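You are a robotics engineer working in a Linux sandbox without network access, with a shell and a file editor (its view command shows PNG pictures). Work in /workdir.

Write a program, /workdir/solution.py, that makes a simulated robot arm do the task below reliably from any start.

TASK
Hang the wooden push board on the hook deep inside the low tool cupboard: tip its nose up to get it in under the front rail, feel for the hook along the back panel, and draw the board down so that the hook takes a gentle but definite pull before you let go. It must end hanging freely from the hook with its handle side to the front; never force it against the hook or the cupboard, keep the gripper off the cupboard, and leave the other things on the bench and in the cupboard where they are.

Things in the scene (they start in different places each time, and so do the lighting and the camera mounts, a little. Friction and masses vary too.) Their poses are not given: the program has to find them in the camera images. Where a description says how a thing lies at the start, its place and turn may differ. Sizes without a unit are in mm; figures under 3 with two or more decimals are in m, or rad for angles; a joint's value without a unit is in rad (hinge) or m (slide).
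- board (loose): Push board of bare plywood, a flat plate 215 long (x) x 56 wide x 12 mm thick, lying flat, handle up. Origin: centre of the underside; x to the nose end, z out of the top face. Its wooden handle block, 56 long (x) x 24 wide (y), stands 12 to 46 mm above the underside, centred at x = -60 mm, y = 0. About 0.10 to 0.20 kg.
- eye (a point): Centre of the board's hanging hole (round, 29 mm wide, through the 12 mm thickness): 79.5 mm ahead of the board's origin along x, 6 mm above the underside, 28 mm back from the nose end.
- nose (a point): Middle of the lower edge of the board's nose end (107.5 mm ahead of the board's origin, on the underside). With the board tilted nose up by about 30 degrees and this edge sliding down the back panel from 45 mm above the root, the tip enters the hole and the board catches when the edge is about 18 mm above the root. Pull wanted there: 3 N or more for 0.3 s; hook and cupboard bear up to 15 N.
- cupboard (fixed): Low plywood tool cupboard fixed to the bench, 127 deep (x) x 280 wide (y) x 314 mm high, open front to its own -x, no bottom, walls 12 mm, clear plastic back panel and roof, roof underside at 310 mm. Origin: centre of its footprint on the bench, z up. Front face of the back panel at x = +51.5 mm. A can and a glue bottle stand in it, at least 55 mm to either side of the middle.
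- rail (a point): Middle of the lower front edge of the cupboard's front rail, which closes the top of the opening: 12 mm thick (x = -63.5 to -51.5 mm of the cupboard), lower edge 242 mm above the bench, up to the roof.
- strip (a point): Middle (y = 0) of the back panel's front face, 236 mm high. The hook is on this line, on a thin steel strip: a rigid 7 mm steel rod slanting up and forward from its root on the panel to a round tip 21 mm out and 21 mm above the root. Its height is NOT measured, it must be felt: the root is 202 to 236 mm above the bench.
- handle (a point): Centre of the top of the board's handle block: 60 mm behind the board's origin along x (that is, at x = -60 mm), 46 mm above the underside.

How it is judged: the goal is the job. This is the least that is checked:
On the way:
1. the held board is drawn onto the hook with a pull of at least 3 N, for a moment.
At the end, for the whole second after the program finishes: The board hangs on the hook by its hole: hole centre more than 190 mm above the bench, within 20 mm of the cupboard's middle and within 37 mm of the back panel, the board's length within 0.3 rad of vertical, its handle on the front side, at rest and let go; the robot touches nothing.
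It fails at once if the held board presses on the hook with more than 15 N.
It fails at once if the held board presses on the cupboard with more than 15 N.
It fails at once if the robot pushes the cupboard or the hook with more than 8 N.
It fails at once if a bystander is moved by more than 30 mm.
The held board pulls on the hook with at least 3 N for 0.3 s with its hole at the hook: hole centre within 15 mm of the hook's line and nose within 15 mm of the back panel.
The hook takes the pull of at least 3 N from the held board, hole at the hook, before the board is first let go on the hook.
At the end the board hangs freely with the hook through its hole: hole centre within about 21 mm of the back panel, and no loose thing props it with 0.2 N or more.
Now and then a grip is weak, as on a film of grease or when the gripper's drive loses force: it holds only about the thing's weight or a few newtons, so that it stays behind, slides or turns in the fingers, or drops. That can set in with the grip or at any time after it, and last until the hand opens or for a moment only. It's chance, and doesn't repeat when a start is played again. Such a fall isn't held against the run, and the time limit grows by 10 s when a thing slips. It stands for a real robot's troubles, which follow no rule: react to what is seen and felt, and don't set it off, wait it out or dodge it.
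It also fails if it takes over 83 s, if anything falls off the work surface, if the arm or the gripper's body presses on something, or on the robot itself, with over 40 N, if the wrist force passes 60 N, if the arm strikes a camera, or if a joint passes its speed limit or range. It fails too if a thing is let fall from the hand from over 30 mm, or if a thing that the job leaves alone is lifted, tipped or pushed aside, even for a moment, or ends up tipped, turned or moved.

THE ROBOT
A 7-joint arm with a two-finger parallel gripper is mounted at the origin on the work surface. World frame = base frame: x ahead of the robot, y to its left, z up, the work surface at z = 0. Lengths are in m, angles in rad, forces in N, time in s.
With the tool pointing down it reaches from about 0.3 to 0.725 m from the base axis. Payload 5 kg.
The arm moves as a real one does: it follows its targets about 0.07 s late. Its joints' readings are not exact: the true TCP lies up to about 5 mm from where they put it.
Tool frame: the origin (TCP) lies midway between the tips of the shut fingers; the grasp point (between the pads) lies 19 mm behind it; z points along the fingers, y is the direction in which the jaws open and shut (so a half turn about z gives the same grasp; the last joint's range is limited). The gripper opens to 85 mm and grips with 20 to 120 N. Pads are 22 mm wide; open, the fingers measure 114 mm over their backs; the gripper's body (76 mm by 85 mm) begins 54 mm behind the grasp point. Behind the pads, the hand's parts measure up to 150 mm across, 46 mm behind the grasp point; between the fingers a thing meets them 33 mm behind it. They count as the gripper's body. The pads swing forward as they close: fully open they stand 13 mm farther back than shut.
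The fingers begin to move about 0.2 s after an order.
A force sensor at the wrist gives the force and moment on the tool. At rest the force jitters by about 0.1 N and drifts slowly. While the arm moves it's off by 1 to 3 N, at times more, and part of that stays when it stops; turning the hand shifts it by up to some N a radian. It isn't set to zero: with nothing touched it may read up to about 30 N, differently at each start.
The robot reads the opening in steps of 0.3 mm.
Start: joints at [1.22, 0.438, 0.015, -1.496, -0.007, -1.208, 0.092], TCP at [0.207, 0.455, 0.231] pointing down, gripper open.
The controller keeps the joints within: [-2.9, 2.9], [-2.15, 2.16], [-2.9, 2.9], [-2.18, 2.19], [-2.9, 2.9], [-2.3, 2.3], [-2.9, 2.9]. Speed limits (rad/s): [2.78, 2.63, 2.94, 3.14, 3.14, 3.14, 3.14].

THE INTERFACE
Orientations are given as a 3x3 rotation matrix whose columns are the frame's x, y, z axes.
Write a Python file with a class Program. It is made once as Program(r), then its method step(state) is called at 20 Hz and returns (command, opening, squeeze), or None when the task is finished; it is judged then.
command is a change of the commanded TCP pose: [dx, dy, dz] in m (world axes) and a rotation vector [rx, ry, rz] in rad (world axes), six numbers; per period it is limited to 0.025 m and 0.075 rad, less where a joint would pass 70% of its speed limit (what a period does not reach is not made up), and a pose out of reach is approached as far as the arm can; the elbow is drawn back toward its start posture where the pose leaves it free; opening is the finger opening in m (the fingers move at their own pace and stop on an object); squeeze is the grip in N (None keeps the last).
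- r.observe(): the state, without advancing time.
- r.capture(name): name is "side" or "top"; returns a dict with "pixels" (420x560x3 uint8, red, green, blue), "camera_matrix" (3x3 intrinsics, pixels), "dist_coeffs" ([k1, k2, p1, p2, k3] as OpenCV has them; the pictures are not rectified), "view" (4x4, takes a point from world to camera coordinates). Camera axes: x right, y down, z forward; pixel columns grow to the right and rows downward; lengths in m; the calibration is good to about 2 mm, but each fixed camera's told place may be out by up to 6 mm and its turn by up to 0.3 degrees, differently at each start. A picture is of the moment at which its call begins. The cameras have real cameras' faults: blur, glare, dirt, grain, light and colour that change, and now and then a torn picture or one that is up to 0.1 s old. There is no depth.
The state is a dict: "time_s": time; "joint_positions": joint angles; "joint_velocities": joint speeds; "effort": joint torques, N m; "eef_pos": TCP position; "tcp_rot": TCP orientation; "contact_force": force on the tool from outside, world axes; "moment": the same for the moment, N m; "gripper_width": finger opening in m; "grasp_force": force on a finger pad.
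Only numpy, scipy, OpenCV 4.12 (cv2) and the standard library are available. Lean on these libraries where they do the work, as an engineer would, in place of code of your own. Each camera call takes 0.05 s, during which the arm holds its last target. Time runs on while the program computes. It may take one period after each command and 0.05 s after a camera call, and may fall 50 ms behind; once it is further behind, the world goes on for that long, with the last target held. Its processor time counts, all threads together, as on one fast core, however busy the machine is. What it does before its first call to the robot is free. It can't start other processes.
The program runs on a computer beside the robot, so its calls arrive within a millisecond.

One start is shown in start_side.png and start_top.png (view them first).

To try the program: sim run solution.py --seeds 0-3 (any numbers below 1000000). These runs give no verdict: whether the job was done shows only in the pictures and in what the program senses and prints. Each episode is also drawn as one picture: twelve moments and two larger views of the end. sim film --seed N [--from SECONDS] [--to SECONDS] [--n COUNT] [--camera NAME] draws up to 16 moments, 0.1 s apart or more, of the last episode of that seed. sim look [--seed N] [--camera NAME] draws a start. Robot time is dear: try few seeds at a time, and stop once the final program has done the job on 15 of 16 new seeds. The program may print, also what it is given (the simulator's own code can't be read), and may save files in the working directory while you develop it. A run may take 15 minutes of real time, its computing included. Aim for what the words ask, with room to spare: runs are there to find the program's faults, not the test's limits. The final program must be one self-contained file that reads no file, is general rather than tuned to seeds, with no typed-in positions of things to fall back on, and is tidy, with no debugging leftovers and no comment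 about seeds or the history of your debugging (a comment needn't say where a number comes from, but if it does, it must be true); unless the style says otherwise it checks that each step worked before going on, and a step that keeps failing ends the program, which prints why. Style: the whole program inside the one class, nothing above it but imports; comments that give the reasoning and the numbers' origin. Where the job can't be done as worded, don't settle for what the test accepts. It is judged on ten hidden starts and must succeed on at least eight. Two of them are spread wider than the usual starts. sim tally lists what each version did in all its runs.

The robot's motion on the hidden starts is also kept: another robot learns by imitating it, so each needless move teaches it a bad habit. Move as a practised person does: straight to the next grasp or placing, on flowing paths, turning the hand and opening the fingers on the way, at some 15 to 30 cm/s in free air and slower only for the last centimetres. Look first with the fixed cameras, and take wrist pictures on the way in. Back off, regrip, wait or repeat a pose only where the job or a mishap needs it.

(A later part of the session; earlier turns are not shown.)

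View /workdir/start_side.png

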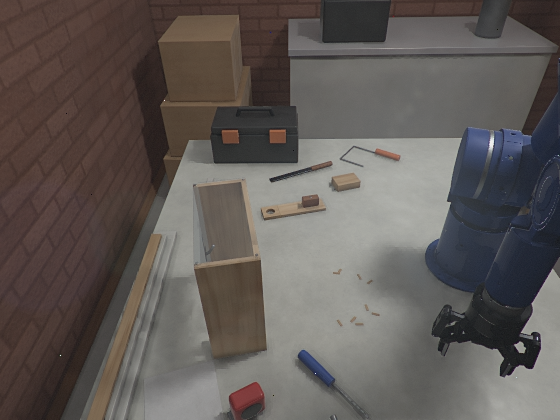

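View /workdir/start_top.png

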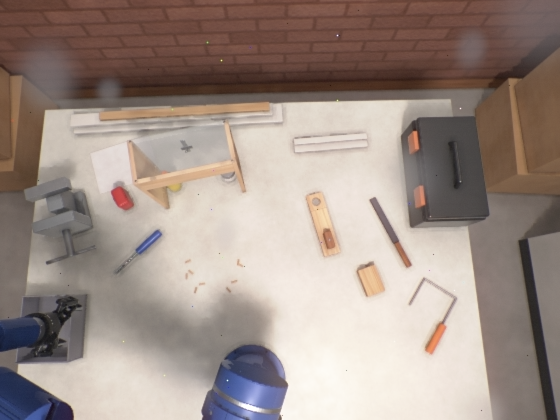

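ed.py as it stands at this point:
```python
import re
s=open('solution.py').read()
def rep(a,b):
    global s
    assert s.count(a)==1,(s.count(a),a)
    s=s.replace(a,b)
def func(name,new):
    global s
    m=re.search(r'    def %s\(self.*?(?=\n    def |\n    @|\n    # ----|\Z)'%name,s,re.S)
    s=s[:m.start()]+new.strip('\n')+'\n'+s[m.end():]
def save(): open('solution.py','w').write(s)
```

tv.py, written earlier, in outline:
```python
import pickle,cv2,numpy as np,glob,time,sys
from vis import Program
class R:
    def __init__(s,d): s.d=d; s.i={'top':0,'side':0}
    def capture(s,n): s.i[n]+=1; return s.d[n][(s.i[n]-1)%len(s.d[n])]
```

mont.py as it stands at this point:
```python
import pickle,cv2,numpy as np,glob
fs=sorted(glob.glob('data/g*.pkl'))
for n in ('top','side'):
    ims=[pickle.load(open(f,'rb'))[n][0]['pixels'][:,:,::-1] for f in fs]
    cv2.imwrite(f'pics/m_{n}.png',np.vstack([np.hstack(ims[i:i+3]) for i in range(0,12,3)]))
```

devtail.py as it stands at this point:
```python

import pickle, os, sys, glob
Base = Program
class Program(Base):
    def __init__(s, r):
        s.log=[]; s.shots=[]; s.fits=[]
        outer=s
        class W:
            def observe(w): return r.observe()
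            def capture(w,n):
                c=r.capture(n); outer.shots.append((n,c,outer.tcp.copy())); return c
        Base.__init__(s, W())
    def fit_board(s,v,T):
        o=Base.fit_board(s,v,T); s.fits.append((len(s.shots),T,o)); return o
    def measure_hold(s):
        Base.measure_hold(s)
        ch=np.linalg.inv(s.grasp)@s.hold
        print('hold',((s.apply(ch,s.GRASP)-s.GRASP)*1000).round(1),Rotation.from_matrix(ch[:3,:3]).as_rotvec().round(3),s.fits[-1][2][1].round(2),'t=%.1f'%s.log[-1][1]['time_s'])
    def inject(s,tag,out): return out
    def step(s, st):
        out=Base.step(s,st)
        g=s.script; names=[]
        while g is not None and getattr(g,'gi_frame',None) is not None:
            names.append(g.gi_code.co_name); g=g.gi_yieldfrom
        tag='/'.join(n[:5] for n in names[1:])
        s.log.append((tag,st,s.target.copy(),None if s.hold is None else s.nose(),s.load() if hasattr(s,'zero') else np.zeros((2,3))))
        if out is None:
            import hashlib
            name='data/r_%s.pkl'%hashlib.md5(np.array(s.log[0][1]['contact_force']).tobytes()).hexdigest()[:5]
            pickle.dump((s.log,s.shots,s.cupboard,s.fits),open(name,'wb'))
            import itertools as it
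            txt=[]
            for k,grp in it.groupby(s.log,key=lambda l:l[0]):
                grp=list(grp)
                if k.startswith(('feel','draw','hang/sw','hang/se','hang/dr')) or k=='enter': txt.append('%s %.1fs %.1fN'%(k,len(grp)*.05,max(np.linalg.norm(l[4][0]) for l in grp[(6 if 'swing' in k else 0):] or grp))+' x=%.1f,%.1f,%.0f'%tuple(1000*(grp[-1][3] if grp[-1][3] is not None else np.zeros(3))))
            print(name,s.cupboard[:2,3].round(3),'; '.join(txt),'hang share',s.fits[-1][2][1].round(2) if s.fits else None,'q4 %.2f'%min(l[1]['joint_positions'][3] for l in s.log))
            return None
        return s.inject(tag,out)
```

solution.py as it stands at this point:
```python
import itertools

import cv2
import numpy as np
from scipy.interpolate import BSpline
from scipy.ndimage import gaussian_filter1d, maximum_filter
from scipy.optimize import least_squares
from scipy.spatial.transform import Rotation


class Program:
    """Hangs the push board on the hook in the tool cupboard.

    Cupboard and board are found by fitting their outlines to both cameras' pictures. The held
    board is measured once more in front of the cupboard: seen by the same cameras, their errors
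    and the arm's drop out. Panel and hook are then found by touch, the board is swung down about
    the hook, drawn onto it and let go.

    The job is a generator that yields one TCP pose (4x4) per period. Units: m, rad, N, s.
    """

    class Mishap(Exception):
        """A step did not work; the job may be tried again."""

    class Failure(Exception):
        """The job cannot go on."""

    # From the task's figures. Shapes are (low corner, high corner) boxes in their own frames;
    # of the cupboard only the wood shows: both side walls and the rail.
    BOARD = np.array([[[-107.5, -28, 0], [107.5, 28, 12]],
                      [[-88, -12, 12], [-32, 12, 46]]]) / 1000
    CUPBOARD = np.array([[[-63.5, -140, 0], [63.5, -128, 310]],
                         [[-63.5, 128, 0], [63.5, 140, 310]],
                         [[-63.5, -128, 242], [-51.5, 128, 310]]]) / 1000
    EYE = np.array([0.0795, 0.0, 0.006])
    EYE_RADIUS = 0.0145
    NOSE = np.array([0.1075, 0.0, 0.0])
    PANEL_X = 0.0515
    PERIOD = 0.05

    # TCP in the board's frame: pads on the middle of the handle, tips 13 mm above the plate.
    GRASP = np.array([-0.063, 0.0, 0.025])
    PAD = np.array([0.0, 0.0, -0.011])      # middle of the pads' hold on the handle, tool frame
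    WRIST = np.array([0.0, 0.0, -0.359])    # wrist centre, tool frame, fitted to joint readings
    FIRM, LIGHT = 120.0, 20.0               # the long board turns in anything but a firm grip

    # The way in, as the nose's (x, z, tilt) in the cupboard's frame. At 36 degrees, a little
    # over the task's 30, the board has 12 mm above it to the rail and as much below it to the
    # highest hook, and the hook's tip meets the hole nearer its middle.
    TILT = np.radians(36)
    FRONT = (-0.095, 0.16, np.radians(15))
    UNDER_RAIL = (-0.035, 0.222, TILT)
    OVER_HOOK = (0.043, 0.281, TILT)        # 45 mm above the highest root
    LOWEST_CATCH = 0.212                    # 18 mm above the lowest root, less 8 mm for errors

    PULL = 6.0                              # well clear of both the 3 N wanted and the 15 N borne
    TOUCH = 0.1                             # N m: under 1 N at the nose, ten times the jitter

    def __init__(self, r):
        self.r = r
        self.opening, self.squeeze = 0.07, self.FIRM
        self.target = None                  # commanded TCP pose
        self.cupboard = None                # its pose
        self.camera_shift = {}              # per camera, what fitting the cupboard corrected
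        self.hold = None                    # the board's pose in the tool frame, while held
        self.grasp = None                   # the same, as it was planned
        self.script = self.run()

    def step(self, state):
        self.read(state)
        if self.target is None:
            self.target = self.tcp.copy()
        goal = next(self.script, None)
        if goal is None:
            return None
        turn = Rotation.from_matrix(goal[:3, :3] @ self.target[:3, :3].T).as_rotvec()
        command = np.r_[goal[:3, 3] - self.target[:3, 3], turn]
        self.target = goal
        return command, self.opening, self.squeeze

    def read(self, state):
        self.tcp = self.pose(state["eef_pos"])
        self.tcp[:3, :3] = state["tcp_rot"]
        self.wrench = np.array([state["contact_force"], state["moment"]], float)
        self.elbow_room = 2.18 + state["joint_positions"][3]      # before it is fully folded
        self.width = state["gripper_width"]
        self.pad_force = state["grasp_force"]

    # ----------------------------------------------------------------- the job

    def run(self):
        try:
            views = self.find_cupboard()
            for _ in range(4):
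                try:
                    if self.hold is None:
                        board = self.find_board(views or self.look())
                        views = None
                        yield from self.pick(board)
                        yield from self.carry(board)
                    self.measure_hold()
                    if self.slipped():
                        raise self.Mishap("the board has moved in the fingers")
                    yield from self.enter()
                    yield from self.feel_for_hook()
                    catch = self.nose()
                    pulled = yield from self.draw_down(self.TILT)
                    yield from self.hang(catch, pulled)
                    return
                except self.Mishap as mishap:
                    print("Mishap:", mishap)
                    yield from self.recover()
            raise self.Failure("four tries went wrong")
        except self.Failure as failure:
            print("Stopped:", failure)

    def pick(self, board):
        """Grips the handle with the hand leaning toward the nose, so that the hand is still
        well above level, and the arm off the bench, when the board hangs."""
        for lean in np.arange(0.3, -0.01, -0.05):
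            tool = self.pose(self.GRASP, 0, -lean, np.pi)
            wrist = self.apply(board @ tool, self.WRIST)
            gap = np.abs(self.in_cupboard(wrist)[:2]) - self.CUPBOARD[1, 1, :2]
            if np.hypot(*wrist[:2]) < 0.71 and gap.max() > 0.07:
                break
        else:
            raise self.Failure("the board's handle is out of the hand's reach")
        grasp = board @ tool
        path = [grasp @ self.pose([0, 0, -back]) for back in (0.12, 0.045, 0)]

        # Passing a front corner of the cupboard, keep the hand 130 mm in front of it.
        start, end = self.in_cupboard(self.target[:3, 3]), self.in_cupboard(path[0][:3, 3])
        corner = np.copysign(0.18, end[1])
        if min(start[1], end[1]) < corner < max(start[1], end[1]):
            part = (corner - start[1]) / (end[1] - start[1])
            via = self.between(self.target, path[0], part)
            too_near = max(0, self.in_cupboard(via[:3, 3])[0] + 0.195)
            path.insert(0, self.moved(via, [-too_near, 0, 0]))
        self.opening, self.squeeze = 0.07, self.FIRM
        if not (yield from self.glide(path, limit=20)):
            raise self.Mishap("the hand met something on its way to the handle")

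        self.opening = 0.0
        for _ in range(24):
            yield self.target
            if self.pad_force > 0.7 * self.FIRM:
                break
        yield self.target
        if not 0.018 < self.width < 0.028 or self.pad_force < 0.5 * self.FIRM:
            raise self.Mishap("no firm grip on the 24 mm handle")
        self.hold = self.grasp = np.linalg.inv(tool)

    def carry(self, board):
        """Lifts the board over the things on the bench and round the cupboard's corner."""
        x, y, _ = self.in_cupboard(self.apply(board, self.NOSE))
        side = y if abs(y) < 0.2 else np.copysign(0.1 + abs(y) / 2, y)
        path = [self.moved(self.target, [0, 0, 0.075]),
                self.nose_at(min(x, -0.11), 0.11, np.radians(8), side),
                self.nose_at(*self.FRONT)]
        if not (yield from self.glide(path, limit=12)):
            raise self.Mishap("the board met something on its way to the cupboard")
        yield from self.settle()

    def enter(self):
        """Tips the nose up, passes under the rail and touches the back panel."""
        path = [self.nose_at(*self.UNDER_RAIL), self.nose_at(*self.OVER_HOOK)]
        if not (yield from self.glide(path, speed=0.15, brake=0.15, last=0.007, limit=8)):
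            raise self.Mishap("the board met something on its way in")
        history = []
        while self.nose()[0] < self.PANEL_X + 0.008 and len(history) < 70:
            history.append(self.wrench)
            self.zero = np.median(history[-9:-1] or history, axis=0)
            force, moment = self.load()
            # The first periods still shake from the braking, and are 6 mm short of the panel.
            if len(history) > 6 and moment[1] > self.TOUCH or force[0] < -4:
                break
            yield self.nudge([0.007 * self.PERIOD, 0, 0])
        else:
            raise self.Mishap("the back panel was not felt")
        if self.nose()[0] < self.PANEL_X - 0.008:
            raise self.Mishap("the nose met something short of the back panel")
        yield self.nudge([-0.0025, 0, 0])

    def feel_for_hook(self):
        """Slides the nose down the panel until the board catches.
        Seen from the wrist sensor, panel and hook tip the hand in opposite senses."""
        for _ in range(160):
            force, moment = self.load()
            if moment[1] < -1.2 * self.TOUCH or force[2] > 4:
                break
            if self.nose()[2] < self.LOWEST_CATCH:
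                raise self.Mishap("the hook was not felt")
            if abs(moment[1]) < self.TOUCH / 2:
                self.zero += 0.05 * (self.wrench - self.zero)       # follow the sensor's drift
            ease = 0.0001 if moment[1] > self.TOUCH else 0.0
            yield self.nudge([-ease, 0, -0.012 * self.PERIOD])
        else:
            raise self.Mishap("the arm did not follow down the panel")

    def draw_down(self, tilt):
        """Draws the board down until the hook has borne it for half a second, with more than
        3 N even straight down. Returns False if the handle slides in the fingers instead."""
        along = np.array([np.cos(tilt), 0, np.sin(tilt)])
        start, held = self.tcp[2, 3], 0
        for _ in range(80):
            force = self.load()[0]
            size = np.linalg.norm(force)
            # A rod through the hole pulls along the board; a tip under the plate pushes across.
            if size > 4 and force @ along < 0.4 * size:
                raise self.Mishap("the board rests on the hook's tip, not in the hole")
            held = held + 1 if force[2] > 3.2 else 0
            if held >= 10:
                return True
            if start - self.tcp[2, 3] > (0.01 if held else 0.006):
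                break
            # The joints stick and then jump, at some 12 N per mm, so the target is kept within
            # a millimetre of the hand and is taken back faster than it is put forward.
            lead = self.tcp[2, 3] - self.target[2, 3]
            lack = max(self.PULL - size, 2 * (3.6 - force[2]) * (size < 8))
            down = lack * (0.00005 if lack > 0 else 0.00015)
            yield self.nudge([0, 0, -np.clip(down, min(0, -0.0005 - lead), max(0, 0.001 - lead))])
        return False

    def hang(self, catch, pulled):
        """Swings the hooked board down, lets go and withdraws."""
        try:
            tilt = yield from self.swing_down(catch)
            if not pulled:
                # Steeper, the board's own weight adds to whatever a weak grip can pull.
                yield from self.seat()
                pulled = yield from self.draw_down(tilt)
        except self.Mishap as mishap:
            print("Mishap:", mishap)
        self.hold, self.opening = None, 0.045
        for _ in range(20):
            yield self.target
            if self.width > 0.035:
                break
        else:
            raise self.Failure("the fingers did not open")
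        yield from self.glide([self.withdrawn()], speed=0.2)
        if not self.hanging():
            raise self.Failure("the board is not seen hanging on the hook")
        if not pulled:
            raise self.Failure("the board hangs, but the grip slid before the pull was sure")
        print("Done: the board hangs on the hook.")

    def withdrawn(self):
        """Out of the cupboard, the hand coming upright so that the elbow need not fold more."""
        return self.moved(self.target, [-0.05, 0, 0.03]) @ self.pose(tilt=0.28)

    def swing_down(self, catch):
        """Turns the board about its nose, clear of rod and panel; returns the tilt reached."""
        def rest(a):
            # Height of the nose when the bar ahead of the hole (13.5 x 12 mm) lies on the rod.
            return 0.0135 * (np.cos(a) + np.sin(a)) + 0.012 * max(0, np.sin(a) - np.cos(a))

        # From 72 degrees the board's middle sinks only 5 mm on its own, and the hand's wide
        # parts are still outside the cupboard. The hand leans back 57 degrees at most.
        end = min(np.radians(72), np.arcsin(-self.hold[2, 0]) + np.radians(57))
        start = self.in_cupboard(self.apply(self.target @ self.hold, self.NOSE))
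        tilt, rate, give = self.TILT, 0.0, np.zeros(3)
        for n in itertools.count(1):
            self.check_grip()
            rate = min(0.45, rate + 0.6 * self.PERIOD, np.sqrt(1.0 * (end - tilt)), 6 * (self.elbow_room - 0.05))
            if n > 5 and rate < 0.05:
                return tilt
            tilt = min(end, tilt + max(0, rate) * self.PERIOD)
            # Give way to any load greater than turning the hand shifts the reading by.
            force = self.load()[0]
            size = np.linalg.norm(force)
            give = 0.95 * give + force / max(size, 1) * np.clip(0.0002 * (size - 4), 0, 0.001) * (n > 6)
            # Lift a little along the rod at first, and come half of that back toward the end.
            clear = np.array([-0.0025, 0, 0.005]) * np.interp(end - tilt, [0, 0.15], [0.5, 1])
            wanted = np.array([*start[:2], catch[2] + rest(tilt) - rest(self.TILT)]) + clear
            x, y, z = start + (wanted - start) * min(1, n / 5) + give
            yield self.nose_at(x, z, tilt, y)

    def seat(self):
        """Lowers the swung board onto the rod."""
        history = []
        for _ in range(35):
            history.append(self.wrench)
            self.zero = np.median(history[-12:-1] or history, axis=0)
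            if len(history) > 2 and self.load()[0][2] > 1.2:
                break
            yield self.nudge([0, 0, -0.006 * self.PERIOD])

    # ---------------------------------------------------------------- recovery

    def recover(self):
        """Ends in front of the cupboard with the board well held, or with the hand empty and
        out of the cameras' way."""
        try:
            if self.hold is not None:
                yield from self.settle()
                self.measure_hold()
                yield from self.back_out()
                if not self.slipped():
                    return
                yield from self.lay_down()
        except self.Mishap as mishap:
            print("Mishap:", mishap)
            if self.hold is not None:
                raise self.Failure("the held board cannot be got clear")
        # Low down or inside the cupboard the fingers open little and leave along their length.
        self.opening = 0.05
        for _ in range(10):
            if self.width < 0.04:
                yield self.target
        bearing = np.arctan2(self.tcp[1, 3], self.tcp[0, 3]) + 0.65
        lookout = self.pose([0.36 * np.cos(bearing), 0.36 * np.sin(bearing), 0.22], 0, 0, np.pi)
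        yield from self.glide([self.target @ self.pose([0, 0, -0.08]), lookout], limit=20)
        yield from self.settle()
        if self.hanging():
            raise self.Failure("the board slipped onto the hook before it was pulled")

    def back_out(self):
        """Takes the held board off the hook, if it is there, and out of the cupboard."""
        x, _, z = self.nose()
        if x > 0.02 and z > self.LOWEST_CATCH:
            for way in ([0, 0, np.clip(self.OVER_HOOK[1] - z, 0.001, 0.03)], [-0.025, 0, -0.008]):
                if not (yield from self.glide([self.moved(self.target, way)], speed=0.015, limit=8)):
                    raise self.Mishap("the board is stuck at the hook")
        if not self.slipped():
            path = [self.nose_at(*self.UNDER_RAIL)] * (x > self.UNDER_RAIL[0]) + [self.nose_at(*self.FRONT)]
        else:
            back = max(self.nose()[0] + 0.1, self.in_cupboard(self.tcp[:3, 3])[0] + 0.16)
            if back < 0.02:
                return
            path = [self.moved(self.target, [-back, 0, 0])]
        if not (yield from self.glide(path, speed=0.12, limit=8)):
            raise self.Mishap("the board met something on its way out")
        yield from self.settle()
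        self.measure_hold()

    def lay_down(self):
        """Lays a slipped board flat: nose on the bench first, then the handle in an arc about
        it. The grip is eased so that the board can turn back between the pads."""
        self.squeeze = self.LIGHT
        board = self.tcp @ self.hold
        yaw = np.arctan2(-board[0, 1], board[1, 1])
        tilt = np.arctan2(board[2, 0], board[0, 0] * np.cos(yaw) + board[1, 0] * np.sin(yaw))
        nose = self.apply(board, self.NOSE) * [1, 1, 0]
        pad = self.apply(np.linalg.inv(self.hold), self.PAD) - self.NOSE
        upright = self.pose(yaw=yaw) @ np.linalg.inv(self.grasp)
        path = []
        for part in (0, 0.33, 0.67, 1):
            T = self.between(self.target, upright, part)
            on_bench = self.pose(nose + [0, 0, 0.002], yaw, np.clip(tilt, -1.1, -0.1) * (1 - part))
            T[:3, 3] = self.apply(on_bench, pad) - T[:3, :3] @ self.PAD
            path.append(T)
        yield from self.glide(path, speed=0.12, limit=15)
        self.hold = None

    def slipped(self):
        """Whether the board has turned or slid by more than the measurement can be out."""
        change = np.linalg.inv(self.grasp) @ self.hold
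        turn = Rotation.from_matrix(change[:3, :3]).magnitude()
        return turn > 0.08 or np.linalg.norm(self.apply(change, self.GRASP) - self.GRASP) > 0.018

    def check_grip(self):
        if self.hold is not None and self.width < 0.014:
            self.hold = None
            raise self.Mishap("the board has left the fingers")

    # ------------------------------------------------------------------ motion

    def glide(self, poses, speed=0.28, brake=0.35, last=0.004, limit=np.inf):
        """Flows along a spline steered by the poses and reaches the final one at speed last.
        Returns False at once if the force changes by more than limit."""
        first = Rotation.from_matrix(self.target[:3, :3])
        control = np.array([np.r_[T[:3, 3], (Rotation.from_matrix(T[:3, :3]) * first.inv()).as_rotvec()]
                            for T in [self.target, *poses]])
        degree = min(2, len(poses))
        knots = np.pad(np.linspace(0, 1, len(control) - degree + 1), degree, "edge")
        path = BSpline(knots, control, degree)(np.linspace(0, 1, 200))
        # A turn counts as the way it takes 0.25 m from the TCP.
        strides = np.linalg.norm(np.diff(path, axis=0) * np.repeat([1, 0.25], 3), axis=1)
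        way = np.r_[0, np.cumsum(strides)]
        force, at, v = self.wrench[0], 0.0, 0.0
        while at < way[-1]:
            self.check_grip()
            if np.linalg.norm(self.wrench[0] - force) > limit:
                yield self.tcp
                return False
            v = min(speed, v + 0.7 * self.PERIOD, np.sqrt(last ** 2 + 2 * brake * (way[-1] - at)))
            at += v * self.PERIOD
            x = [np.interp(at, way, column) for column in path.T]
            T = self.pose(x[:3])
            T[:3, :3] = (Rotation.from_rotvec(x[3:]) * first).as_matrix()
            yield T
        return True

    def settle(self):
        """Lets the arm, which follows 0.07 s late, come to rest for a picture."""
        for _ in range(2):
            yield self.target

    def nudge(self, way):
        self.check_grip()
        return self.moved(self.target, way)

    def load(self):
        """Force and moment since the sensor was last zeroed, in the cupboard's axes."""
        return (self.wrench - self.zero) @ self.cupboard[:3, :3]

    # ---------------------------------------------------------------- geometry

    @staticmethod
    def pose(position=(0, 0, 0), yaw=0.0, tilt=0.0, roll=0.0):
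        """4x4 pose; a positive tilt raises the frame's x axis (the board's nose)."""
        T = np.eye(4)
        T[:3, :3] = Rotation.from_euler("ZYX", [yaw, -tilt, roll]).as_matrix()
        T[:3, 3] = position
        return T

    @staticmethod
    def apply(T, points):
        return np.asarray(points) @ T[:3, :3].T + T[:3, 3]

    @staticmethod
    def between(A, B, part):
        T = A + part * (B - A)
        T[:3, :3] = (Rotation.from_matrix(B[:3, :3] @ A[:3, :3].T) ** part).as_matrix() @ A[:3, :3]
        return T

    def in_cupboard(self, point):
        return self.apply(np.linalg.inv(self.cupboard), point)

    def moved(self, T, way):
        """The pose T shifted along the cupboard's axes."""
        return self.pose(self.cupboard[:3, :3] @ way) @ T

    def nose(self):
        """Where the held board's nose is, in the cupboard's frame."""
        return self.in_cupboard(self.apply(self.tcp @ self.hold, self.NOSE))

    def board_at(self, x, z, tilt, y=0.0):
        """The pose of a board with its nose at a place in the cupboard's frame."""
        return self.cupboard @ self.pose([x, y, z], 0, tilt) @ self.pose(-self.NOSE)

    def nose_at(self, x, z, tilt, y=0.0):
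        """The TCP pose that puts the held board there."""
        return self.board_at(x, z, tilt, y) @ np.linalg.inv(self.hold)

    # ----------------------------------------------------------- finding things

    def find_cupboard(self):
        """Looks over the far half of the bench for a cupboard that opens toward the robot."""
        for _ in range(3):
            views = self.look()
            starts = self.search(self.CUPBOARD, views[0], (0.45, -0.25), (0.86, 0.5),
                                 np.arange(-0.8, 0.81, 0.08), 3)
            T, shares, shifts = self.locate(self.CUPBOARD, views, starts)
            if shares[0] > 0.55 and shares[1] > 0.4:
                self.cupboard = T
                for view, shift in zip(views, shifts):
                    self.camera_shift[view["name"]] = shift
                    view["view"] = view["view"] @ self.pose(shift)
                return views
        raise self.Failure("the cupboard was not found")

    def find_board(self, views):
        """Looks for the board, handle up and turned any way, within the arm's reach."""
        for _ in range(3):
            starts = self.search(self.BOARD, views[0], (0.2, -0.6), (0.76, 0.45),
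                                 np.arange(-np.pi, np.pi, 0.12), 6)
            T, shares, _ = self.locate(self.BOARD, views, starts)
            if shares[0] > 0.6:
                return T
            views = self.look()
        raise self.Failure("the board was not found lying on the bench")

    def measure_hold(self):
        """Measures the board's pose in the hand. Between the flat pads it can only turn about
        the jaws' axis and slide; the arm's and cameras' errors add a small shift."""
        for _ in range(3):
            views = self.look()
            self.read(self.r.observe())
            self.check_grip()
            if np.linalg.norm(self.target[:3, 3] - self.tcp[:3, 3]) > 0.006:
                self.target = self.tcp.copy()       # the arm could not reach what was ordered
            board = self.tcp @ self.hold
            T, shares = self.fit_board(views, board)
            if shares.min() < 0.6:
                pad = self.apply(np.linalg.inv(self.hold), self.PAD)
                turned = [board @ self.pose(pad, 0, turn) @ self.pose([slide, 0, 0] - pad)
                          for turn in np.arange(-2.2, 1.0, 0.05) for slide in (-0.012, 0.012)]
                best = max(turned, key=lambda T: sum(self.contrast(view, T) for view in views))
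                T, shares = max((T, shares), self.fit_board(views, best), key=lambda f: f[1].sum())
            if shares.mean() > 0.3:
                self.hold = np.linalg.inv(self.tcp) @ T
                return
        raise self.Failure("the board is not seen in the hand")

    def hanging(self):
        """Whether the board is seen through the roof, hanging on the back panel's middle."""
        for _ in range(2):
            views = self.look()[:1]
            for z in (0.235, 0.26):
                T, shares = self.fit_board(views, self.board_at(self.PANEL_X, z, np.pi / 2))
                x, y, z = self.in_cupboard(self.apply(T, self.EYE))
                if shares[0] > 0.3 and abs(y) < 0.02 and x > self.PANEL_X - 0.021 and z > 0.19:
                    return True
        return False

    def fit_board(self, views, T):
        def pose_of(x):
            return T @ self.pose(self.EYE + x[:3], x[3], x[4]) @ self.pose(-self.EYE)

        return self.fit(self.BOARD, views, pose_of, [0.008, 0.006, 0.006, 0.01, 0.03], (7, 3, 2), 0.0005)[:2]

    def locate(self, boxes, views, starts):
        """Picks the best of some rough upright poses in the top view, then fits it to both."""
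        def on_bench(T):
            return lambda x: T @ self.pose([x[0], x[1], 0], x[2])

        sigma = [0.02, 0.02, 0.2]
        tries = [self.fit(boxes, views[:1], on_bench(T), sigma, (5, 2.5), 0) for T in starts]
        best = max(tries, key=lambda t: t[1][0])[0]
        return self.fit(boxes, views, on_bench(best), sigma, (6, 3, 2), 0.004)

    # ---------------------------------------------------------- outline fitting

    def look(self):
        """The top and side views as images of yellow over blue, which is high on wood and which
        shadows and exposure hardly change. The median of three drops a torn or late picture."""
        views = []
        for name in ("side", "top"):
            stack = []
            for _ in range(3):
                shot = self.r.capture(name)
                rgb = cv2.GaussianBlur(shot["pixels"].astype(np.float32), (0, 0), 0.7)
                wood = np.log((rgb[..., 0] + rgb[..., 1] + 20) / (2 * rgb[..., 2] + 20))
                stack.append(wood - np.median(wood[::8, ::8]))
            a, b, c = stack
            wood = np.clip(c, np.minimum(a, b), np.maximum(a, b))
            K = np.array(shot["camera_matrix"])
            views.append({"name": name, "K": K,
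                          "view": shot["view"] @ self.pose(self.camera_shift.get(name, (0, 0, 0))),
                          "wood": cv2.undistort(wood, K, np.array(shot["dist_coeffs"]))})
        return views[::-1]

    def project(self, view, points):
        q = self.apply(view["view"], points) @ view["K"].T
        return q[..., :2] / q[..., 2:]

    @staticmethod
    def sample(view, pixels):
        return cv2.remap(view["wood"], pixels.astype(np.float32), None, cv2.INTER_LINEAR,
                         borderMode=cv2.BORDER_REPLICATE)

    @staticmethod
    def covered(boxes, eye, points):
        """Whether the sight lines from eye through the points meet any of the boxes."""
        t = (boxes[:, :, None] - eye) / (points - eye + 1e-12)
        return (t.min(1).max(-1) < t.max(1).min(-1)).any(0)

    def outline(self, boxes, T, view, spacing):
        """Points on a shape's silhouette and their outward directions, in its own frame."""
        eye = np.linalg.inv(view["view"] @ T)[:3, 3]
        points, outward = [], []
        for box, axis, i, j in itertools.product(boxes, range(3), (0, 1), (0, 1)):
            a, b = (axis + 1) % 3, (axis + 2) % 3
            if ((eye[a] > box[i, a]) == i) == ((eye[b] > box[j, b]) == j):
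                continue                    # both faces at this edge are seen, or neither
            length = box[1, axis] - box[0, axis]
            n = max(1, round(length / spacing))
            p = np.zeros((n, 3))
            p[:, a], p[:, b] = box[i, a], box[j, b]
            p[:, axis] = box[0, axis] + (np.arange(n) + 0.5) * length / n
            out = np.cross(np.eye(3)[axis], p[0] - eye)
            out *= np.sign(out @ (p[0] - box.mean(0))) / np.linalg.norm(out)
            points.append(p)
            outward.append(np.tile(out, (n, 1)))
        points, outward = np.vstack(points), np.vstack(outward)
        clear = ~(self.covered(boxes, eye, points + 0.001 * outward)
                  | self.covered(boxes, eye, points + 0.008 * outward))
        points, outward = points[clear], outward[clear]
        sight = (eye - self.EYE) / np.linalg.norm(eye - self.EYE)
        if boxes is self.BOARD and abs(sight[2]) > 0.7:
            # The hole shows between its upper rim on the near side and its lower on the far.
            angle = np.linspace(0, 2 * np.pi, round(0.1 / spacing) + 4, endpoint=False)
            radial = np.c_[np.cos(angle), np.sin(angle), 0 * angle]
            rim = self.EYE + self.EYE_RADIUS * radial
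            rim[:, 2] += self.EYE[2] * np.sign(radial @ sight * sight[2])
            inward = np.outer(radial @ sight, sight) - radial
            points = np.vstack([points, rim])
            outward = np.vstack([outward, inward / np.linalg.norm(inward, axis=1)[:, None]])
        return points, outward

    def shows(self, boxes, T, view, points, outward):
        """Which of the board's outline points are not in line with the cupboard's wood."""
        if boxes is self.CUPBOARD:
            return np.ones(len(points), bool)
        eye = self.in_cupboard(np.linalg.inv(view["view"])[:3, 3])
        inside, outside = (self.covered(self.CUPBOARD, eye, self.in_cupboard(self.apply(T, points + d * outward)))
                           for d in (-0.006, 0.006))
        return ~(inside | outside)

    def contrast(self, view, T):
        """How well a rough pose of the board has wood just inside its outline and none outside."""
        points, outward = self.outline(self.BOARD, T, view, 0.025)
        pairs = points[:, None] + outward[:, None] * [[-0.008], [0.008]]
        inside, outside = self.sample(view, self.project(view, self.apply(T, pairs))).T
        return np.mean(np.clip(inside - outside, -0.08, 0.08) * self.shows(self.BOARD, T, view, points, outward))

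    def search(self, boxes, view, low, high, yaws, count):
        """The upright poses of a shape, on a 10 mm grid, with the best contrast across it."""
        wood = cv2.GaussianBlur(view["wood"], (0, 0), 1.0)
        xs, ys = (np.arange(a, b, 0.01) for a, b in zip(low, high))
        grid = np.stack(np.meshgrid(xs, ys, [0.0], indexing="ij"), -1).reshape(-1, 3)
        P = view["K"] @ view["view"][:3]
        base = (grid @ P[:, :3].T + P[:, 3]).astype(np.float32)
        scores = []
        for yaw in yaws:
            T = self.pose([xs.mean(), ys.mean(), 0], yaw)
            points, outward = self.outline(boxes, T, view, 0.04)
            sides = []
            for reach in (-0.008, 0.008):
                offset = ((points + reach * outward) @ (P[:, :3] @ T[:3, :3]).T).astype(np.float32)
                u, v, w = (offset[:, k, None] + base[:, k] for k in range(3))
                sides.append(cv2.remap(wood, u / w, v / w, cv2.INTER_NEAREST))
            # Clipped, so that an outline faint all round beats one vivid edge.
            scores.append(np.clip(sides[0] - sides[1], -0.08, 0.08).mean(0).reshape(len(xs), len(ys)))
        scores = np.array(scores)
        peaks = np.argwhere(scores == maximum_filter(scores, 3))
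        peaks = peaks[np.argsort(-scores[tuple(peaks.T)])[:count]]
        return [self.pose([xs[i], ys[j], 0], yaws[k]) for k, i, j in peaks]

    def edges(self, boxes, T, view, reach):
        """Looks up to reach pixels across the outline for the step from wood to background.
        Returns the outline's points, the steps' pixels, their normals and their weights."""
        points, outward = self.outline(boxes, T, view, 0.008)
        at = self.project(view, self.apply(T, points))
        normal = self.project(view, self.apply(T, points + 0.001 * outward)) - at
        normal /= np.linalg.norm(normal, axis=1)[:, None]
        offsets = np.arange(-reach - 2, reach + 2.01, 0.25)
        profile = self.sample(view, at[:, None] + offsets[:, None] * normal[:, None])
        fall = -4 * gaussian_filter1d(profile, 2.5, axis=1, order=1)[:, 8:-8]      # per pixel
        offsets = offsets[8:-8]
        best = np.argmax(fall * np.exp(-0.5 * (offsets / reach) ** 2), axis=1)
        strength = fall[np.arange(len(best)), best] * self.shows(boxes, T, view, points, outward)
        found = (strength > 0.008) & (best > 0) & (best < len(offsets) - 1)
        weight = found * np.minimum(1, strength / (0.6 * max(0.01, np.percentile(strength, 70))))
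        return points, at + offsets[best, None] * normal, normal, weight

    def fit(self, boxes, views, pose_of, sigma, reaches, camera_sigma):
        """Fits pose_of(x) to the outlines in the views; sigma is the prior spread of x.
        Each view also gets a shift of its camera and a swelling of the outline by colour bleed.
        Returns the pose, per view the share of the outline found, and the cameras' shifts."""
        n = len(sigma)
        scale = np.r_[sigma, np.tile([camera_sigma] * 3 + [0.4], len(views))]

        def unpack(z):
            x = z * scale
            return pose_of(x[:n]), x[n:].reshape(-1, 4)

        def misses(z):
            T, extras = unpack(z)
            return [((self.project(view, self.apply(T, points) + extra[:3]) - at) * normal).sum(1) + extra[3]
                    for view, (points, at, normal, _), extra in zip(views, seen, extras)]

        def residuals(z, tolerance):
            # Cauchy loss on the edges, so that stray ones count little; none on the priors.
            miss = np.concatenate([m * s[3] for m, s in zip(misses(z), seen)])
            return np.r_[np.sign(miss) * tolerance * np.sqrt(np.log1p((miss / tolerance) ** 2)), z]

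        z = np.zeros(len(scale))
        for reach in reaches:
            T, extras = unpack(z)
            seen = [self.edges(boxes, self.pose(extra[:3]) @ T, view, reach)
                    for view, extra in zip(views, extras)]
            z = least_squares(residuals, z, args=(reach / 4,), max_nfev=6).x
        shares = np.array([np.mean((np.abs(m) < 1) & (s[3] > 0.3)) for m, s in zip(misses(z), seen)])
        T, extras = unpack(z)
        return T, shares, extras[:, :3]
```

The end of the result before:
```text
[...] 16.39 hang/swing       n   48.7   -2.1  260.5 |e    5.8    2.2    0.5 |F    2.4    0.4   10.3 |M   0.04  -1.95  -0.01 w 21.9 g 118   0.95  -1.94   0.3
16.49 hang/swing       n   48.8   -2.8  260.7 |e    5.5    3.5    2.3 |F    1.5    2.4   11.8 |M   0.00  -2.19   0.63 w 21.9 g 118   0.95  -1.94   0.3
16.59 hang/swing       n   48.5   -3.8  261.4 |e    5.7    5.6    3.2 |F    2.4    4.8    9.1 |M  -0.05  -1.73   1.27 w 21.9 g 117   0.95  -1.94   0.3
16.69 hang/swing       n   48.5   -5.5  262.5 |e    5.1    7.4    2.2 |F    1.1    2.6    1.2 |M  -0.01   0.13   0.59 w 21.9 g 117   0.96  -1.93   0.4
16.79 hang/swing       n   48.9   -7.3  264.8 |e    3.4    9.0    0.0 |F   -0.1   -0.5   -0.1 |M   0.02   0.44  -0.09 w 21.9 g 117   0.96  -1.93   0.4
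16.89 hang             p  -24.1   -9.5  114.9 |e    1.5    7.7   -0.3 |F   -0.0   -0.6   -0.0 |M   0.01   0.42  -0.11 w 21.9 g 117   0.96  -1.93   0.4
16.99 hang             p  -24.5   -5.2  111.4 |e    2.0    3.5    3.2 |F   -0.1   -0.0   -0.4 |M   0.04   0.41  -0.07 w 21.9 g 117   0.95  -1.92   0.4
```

```bash
cd /workdir; sim tally
cat > p2.py <<'E'
from ed import *
rep("GRASP = np.array([-0.063, 0.0, 0.025])","GRASP = np.array([-0.069, 0.0, 0.025])")
rep("for lean in np.arange(0.3, -0.01, -0.05):","for lean in np.arange(0.45, 0.04, -0.05):")
rep('''            gap = np.abs(self.in_cupboard(wrist)[:2]) - self.CUPBOARD[1, 1, :2]
            if np.hypot(*wrist[:2]) < 0.71 and gap.max() > 0.07:''','''            gap = np.maximum(0, np.abs(self.in_cupboard(wrist)[:2]) - self.CUPBOARD[1, 1, :2])
            if np.hypot(*wrist[:2]) < 0.72 and np.hypot(*gap) > 0.11:''')
rep('''        """Grips the handle with the hand leaning toward the nose, so that the hand is still
        well above level, and the arm off the bench, when the board hangs."""''','''        """Grips the handle with the hand leaning toward the nose: the more it leans, the further
        the arm can swing the board down later. At 0.45 rad the gripper's body still stays 17 mm
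        from the rail. It leans less if the wrist would be out of reach or near the cupboard."""''')
rep("path = [grasp @ self.pose([0, 0, -back]) for back in (0.12, 0.045, 0)]","path = [self.moved(grasp, [0, 0, up]) for up in (0.12, 0.045, 0)]")
rep("yield self.nudge([-0.0025, 0, 0])","yield self.nudge([-0.0033, 0, 0])       # the arm stops 0.3 mm past the touch")
rep("FRONT = (-0.095, 0.16, np.radians(15))","FRONT = (-0.095, 0.16, np.radians(20))")
rep('''    PULL = 6.0                              # well clear of both the 3 N wanted and the 15 N borne
''','')
func('draw_down','''
    def draw_down(self, tilt):
        """Draws the board down until the hook has borne it for half a second, with more than
        3 N even straight down. Returns False if the handle slides in the fingers instead."""
        along = np.array([np.cos(tilt), 0, np.sin(tilt)])
        start, held = self.tcp[2, 3], 0
        for _ in range(80):
            force = self.load()[0]
            size = np.linalg.norm(force)
            # A rod through the hole pulls along the board; a tip under the plate pushes across.
            if size > 4 and force @ along < 0.4 * size:
                raise self.Mishap("the board rests on the hook's tip, not in the hole")
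            held = held + 1 if force[2] > 3.1 else 0
            if held >= 9:
                return True
            if start - self.tcp[2, 3] > (0.009 if held else 0.005):
                break
            # Joints that stop short stick and then jump, at some 15 N per mm. So the target
            # leads the hand enough to keep it going up to 5 N, and no longer from 7 N on.
            lead = np.interp(size, [3.8, 5.2, 7, 9], [0.0016, 0.0005, 0, -0.0005])
            if not held and size < 7:
                lead = max(lead, 0.0009)
            yield self.nudge([0, 0, np.clip(self.tcp[2, 3] - lead - self.target[2, 3], -0.0005, 0.001)])
        return False
''')
func('swing_down','''
    def swing_down(self, catch):
        """Turns the board about its nose, clear of rod and panel; returns the tilt reached."""
        def rest(a):
            # Height of the nose when the bar ahead of the hole (13.5 x 12 mm) lies on the rod.
            return 0.0135 * (np.cos(a) + np.sin(a)) + 0.012 * max(0, np.sin(a) - np.cos(a))

        # From 72 degrees the board's middle sinks only 5 mm on its own, and the hand's wide
        # parts are still outside the cupboard. The hand leans back 57 degrees at most.
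        end = min(np.radians(72), np.arcsin(-self.hold[2, 0]) + np.radians(57))
        start = self.in_cupboard(self.apply(self.target @ self.hold, self.NOSE))
        tilt, give = self.TILT, np.zeros(3)
        for t in itertools.count(self.PERIOD, self.PERIOD):
            self.check_grip()
            # Start softly; brake for the end, or for the elbow, which folds 0.6 rad per radian.
            left = max(0, min(end - tilt, (self.elbow_room - 0.05) / 0.6))
            if left < 0.003:
                return tilt
            tilt += min(0.45, 0.15 * t + 0.3 * t ** 2, np.sqrt(0.8 * left)) * self.PERIOD
            turned = tilt - self.TILT
            # Give way to any load greater than turning the hand shifts the reading by.
            force = self.load()[0]
            size = np.linalg.norm(force)
            give = 0.95 * give + force / max(size, 1) * np.clip(0.0002 * (size - 4), 0, 0.001) * (t > 0.5)
            # Rise until the rod is mid-hole, and only as fast as the turn allows with no joint
            # reversing: the light wrist would reverse first and drag the board into the rod.
            rise = catch[2] + 0.008 + rest(tilt) - rest(self.TILT) - start[2]
            out = np.interp(turned, [0, 0.06, 0.3, 0.5], [0, -0.001, -0.001, 0.0005])
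            x, y, z = start + give + [out, 0, min(rise, 0.12 * turned)]
            yield self.nose_at(x, z, tilt, y)
''')
save()
E
python3 p2.py
sed -i "s/if k.startswith((/if k=='hang' or k.startswith((/; s/for l in grp\[(6 if 'swing' in k else 0):\] or grp)/for l in grp)/; s/'q4 %.2f'%/'lean %.2f'%np.arcsin(-s.grasp[2,0]),'tool %.0f'%np.degrees(max(np.arccos(-l[1]['tcp_rot'][2,2]) for l in s.log)),'q4 %.2f'%/" devtail.py
cat > tv2.py <<'E'
import pickle,cv2,numpy as np,glob,time
from solution import Program
from tv import R
for f in sorted(glob.glob('data/g*.pkl')):
    p=Program(R(pickle.load(open(f,'rb'))))
    t=time.process_time();vs=p.find_cupboard();B=p.find_board(vs);t=time.process_time()-t
    tool=p.pose(p.GRASP,0,-.45,np.pi);w=p.apply(B@tool,p.WRIST)
    gap=np.maximum(0,np.abs(p.in_cupboard(w)[:2])-p.CUPBOARD[1,1,:2])
    sh=[p.fit_board(vs[:1],p.board_at(p.PANEL_X,z,np.pi/2))[1][0] for z in(.235,.26)]
    C=p.cupboard
    print(f,B[:2,3],'wrist r %.3f gap %.3f'%(np.hypot(*w[:2]),np.hypot(*gap)),'cup r %.3f rel yaw %.2f'%(np.hypot(*C[:2,3]),np.arctan2(C[1,0],C[0,0])-np.arctan2(C[1,3],C[0,3])),np.round(sh,2),p.hanging(),'%.2f'%t)
E
OMP_NUM_THREADS=1 python3 tv2.py
cat solution.py devtail.py > dev.py; sim run dev.py --seeds 6-9
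```

```text
version 1, grab.py: 12 runs, on seeds 0-11; peak wrist force 0 N, highest fall 0 mm, largest shift of a thing to be left alone 0 mm
version 2, e1.py: 1 runs, on seeds 0; peak wrist force 10 N, highest fall 0 mm, largest shift of a thing to be left alone 0 mm
version 3, dev.py: 3 runs, on seeds 1-3; peak wrist force 10 N, highest fall 0 mm, largest shift of a thing to be left alone 0 mm
version 4, dev.py: 6 runs, on seeds 4-9; peak wrist force 17 N, highest fall 7 mm, largest shift of a thing to be left alone 0 mm
The program as it stands hasn't run.
data/g00.pkl [ 0.5338 -0.2667] wrist r 0.664 gap 0.210 cup r 0.666 rel yaw -0.35 [0. 0.] False 0.91
data/g01.pkl [ 0.5001 -0.2625] wrist r 0.634 gap 0.164 cup r 0.630 rel yaw -0.25 [0. 0.] False 0.81
data/g02.pkl [ 0.4906 -0.3336] wrist r 0.672 gap 0.367 cup r 0.683 rel yaw -0.07 [0.07 0.09] False 0.80
data/g03.pkl [ 0.5537 -0.3252] wrist r 0.695 gap 0.241 cup r 0.675 rel yaw -0.30 [0.04 0.07] False 0.72
data/g04.pkl [ 0.5533 -0.2629] wrist r 0.684 gap 0.227 cup r 0.654 rel yaw -0.16 [0. 0.] False 0.85
data/g05.pkl [ 0.5174 -0.2031] wrist r 0.643 gap 0.245 cup r 0.664 rel yaw -0.28 [0.09 0.05] False 0.98
data/g06.pkl [ 0.5202 -0.2678] wrist r 0.662 gap 0.347 cup r 0.663 rel yaw -0.43 [0. 0.] False 0.79
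data/g07.pkl [ 0.5013 -0.335 ] wrist r 0.660 gap 0.327 cup r 0.651 rel yaw -0.35 [0. 0.] False 0.78
data/g08.pkl [ 0.5366 -0.2669] wrist r 0.667 gap 0.350 cup r 0.653 rel yaw -0.27 [0.01 0.  ] False 0.71
data/g09.pkl [ 0.5088 -0.2896] wrist r 0.650 gap 0.191 cup r 0.646 rel yaw 0.00 [0.06 0.04] False 0.99
data/g10.pkl [ 0.5009 -0.2625] wrist r 0.640 gap 0.173 cup r 0.671 rel yaw -0.22 [0.01 0.  ] False 0.88
data/g11.pkl [ 0.4427 -0.2295] wrist r 0.581 gap 0.221 cup r 0.625 rel yaw -0.37 [0. 0.] False 0.80
seed 6: ran (19.12 s, 0.32 s of it while the program computed)
  peaks (forces smoothed over 0.04 s; joint_speed as a share of its limit): {'wrist_N': 16.7, 'joint_speed': 0.41}
  printed:
    hold [-2.   3.  -1.6] [-0.    -0.009 -0.01 ] [0.98 0.96] t=7.1
    Done: the board hangs on the hook.
    data/r_4a3fb.pkl [0.646 0.155] enter 1.3s 1.3N x=51.4,0.3,282; feel_ 2.9s 1.2N x=48.4,0.6,248; draw_ 0.6s 8.7N x=49.1,0.2,246; hang/swing 2.4s 17.5N x=48.6,-0.7,260; hang 0.4s 1.9N x=0.0,0.0,0 hang share [0.78] lean 0.45 tool 46 q4 -1.92
seed 7: ran (22.07 s, 0.23 s of it while the program computed)
  peaks (forces smoothed over 0.04 s; joint_speed as a share of its limit): {'wrist_N': 9.35, 'joint_speed': 0.32}
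  printed:
    hold [-6.9  1.1 -0.1] [-0.     0.001  0.001] [0.95 0.97] t=7.9
    Done: the board hangs on the hook.
    data/r_fa90e.pkl [0.632 0.158] enter 1.2s 1.4N x=51.0,0.3,282; feel_ 4.9s 1.6N x=48.4,-0.6,225; draw_ 0.8s 8.5N x=49.0,-0.4,223; hang/swing 2.4s 9.9N x=47.4,-0.9,237; hang 0.3s 1.8N x=0.0,0.0,0 hang share [0.74] lean 0.45 tool 47 q4 -1.92
seed 8: ran (20.35 s, 0.35 s of it while the program computed)
  peaks (forces smoothed over 0.04 s; joint_speed as a share of its limit): {'wrist_N': 11.88, 'joint_speed': 0.35}
  printed:
    hold [-3.4 -3.4  1.2] [-0.     0.054  0.012] [0.94 0.92] t=7.6
    Done: the board hangs on the hook.
    data/r_0f0a2.pkl [0.604 0.248] enter 1.2s 2.0N x=50.6,0.2,282; feel_ 3.5s 1.6N x=47.8,-0.1,241; draw_ 0.6s 9.3N x=48.4,0.4,239; hang/swing 2.4s 12.6N x=48.4,-3.1,258; hang 0.4s 1.3N x=0.0,0.0,0 hang share [0.79] lean 0.45 tool 49 q4 -1.98
seed 9: ran (18.38 s, 0.58 s of it while the program computed)
  peaks (forces smoothed over 0.04 s; joint_speed as a share of its limit): {'wrist_N': 14.94, 'joint_speed': 0.42}
  printed:
    hold [-3.4  6.8 -0.1] [-0.    -0.007 -0.006] [0.51 0.92] t=7.1
    Done: the board hangs on the hook.
    data/r_46f51.pkl [0.642 0.071] enter 1.2s 1.3N x=51.0,0.3,282; feel_ 2.1s 1.5N x=48.1,-0.1,258; draw_ 0.6s 6.4N x=48.9,0.7,257; hang/swing 2.2s 16.2N x=48.1,0.4,271; hang 0.3s 1.7N x=0.0,0.0,0 hang share [0.67] lean 0.45 tool 44 q4 -2.13
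seed 6 drawn, picture: /workdir/pics/film_26_6.png
seed 7 drawn, picture: /workdir/pics/film_26_7.png
seed 8 drawn, picture: /workdir/pics/film_26_8.png
seed 9 drawn, picture: /workdir/pics/film_26_9.png
4 run
```

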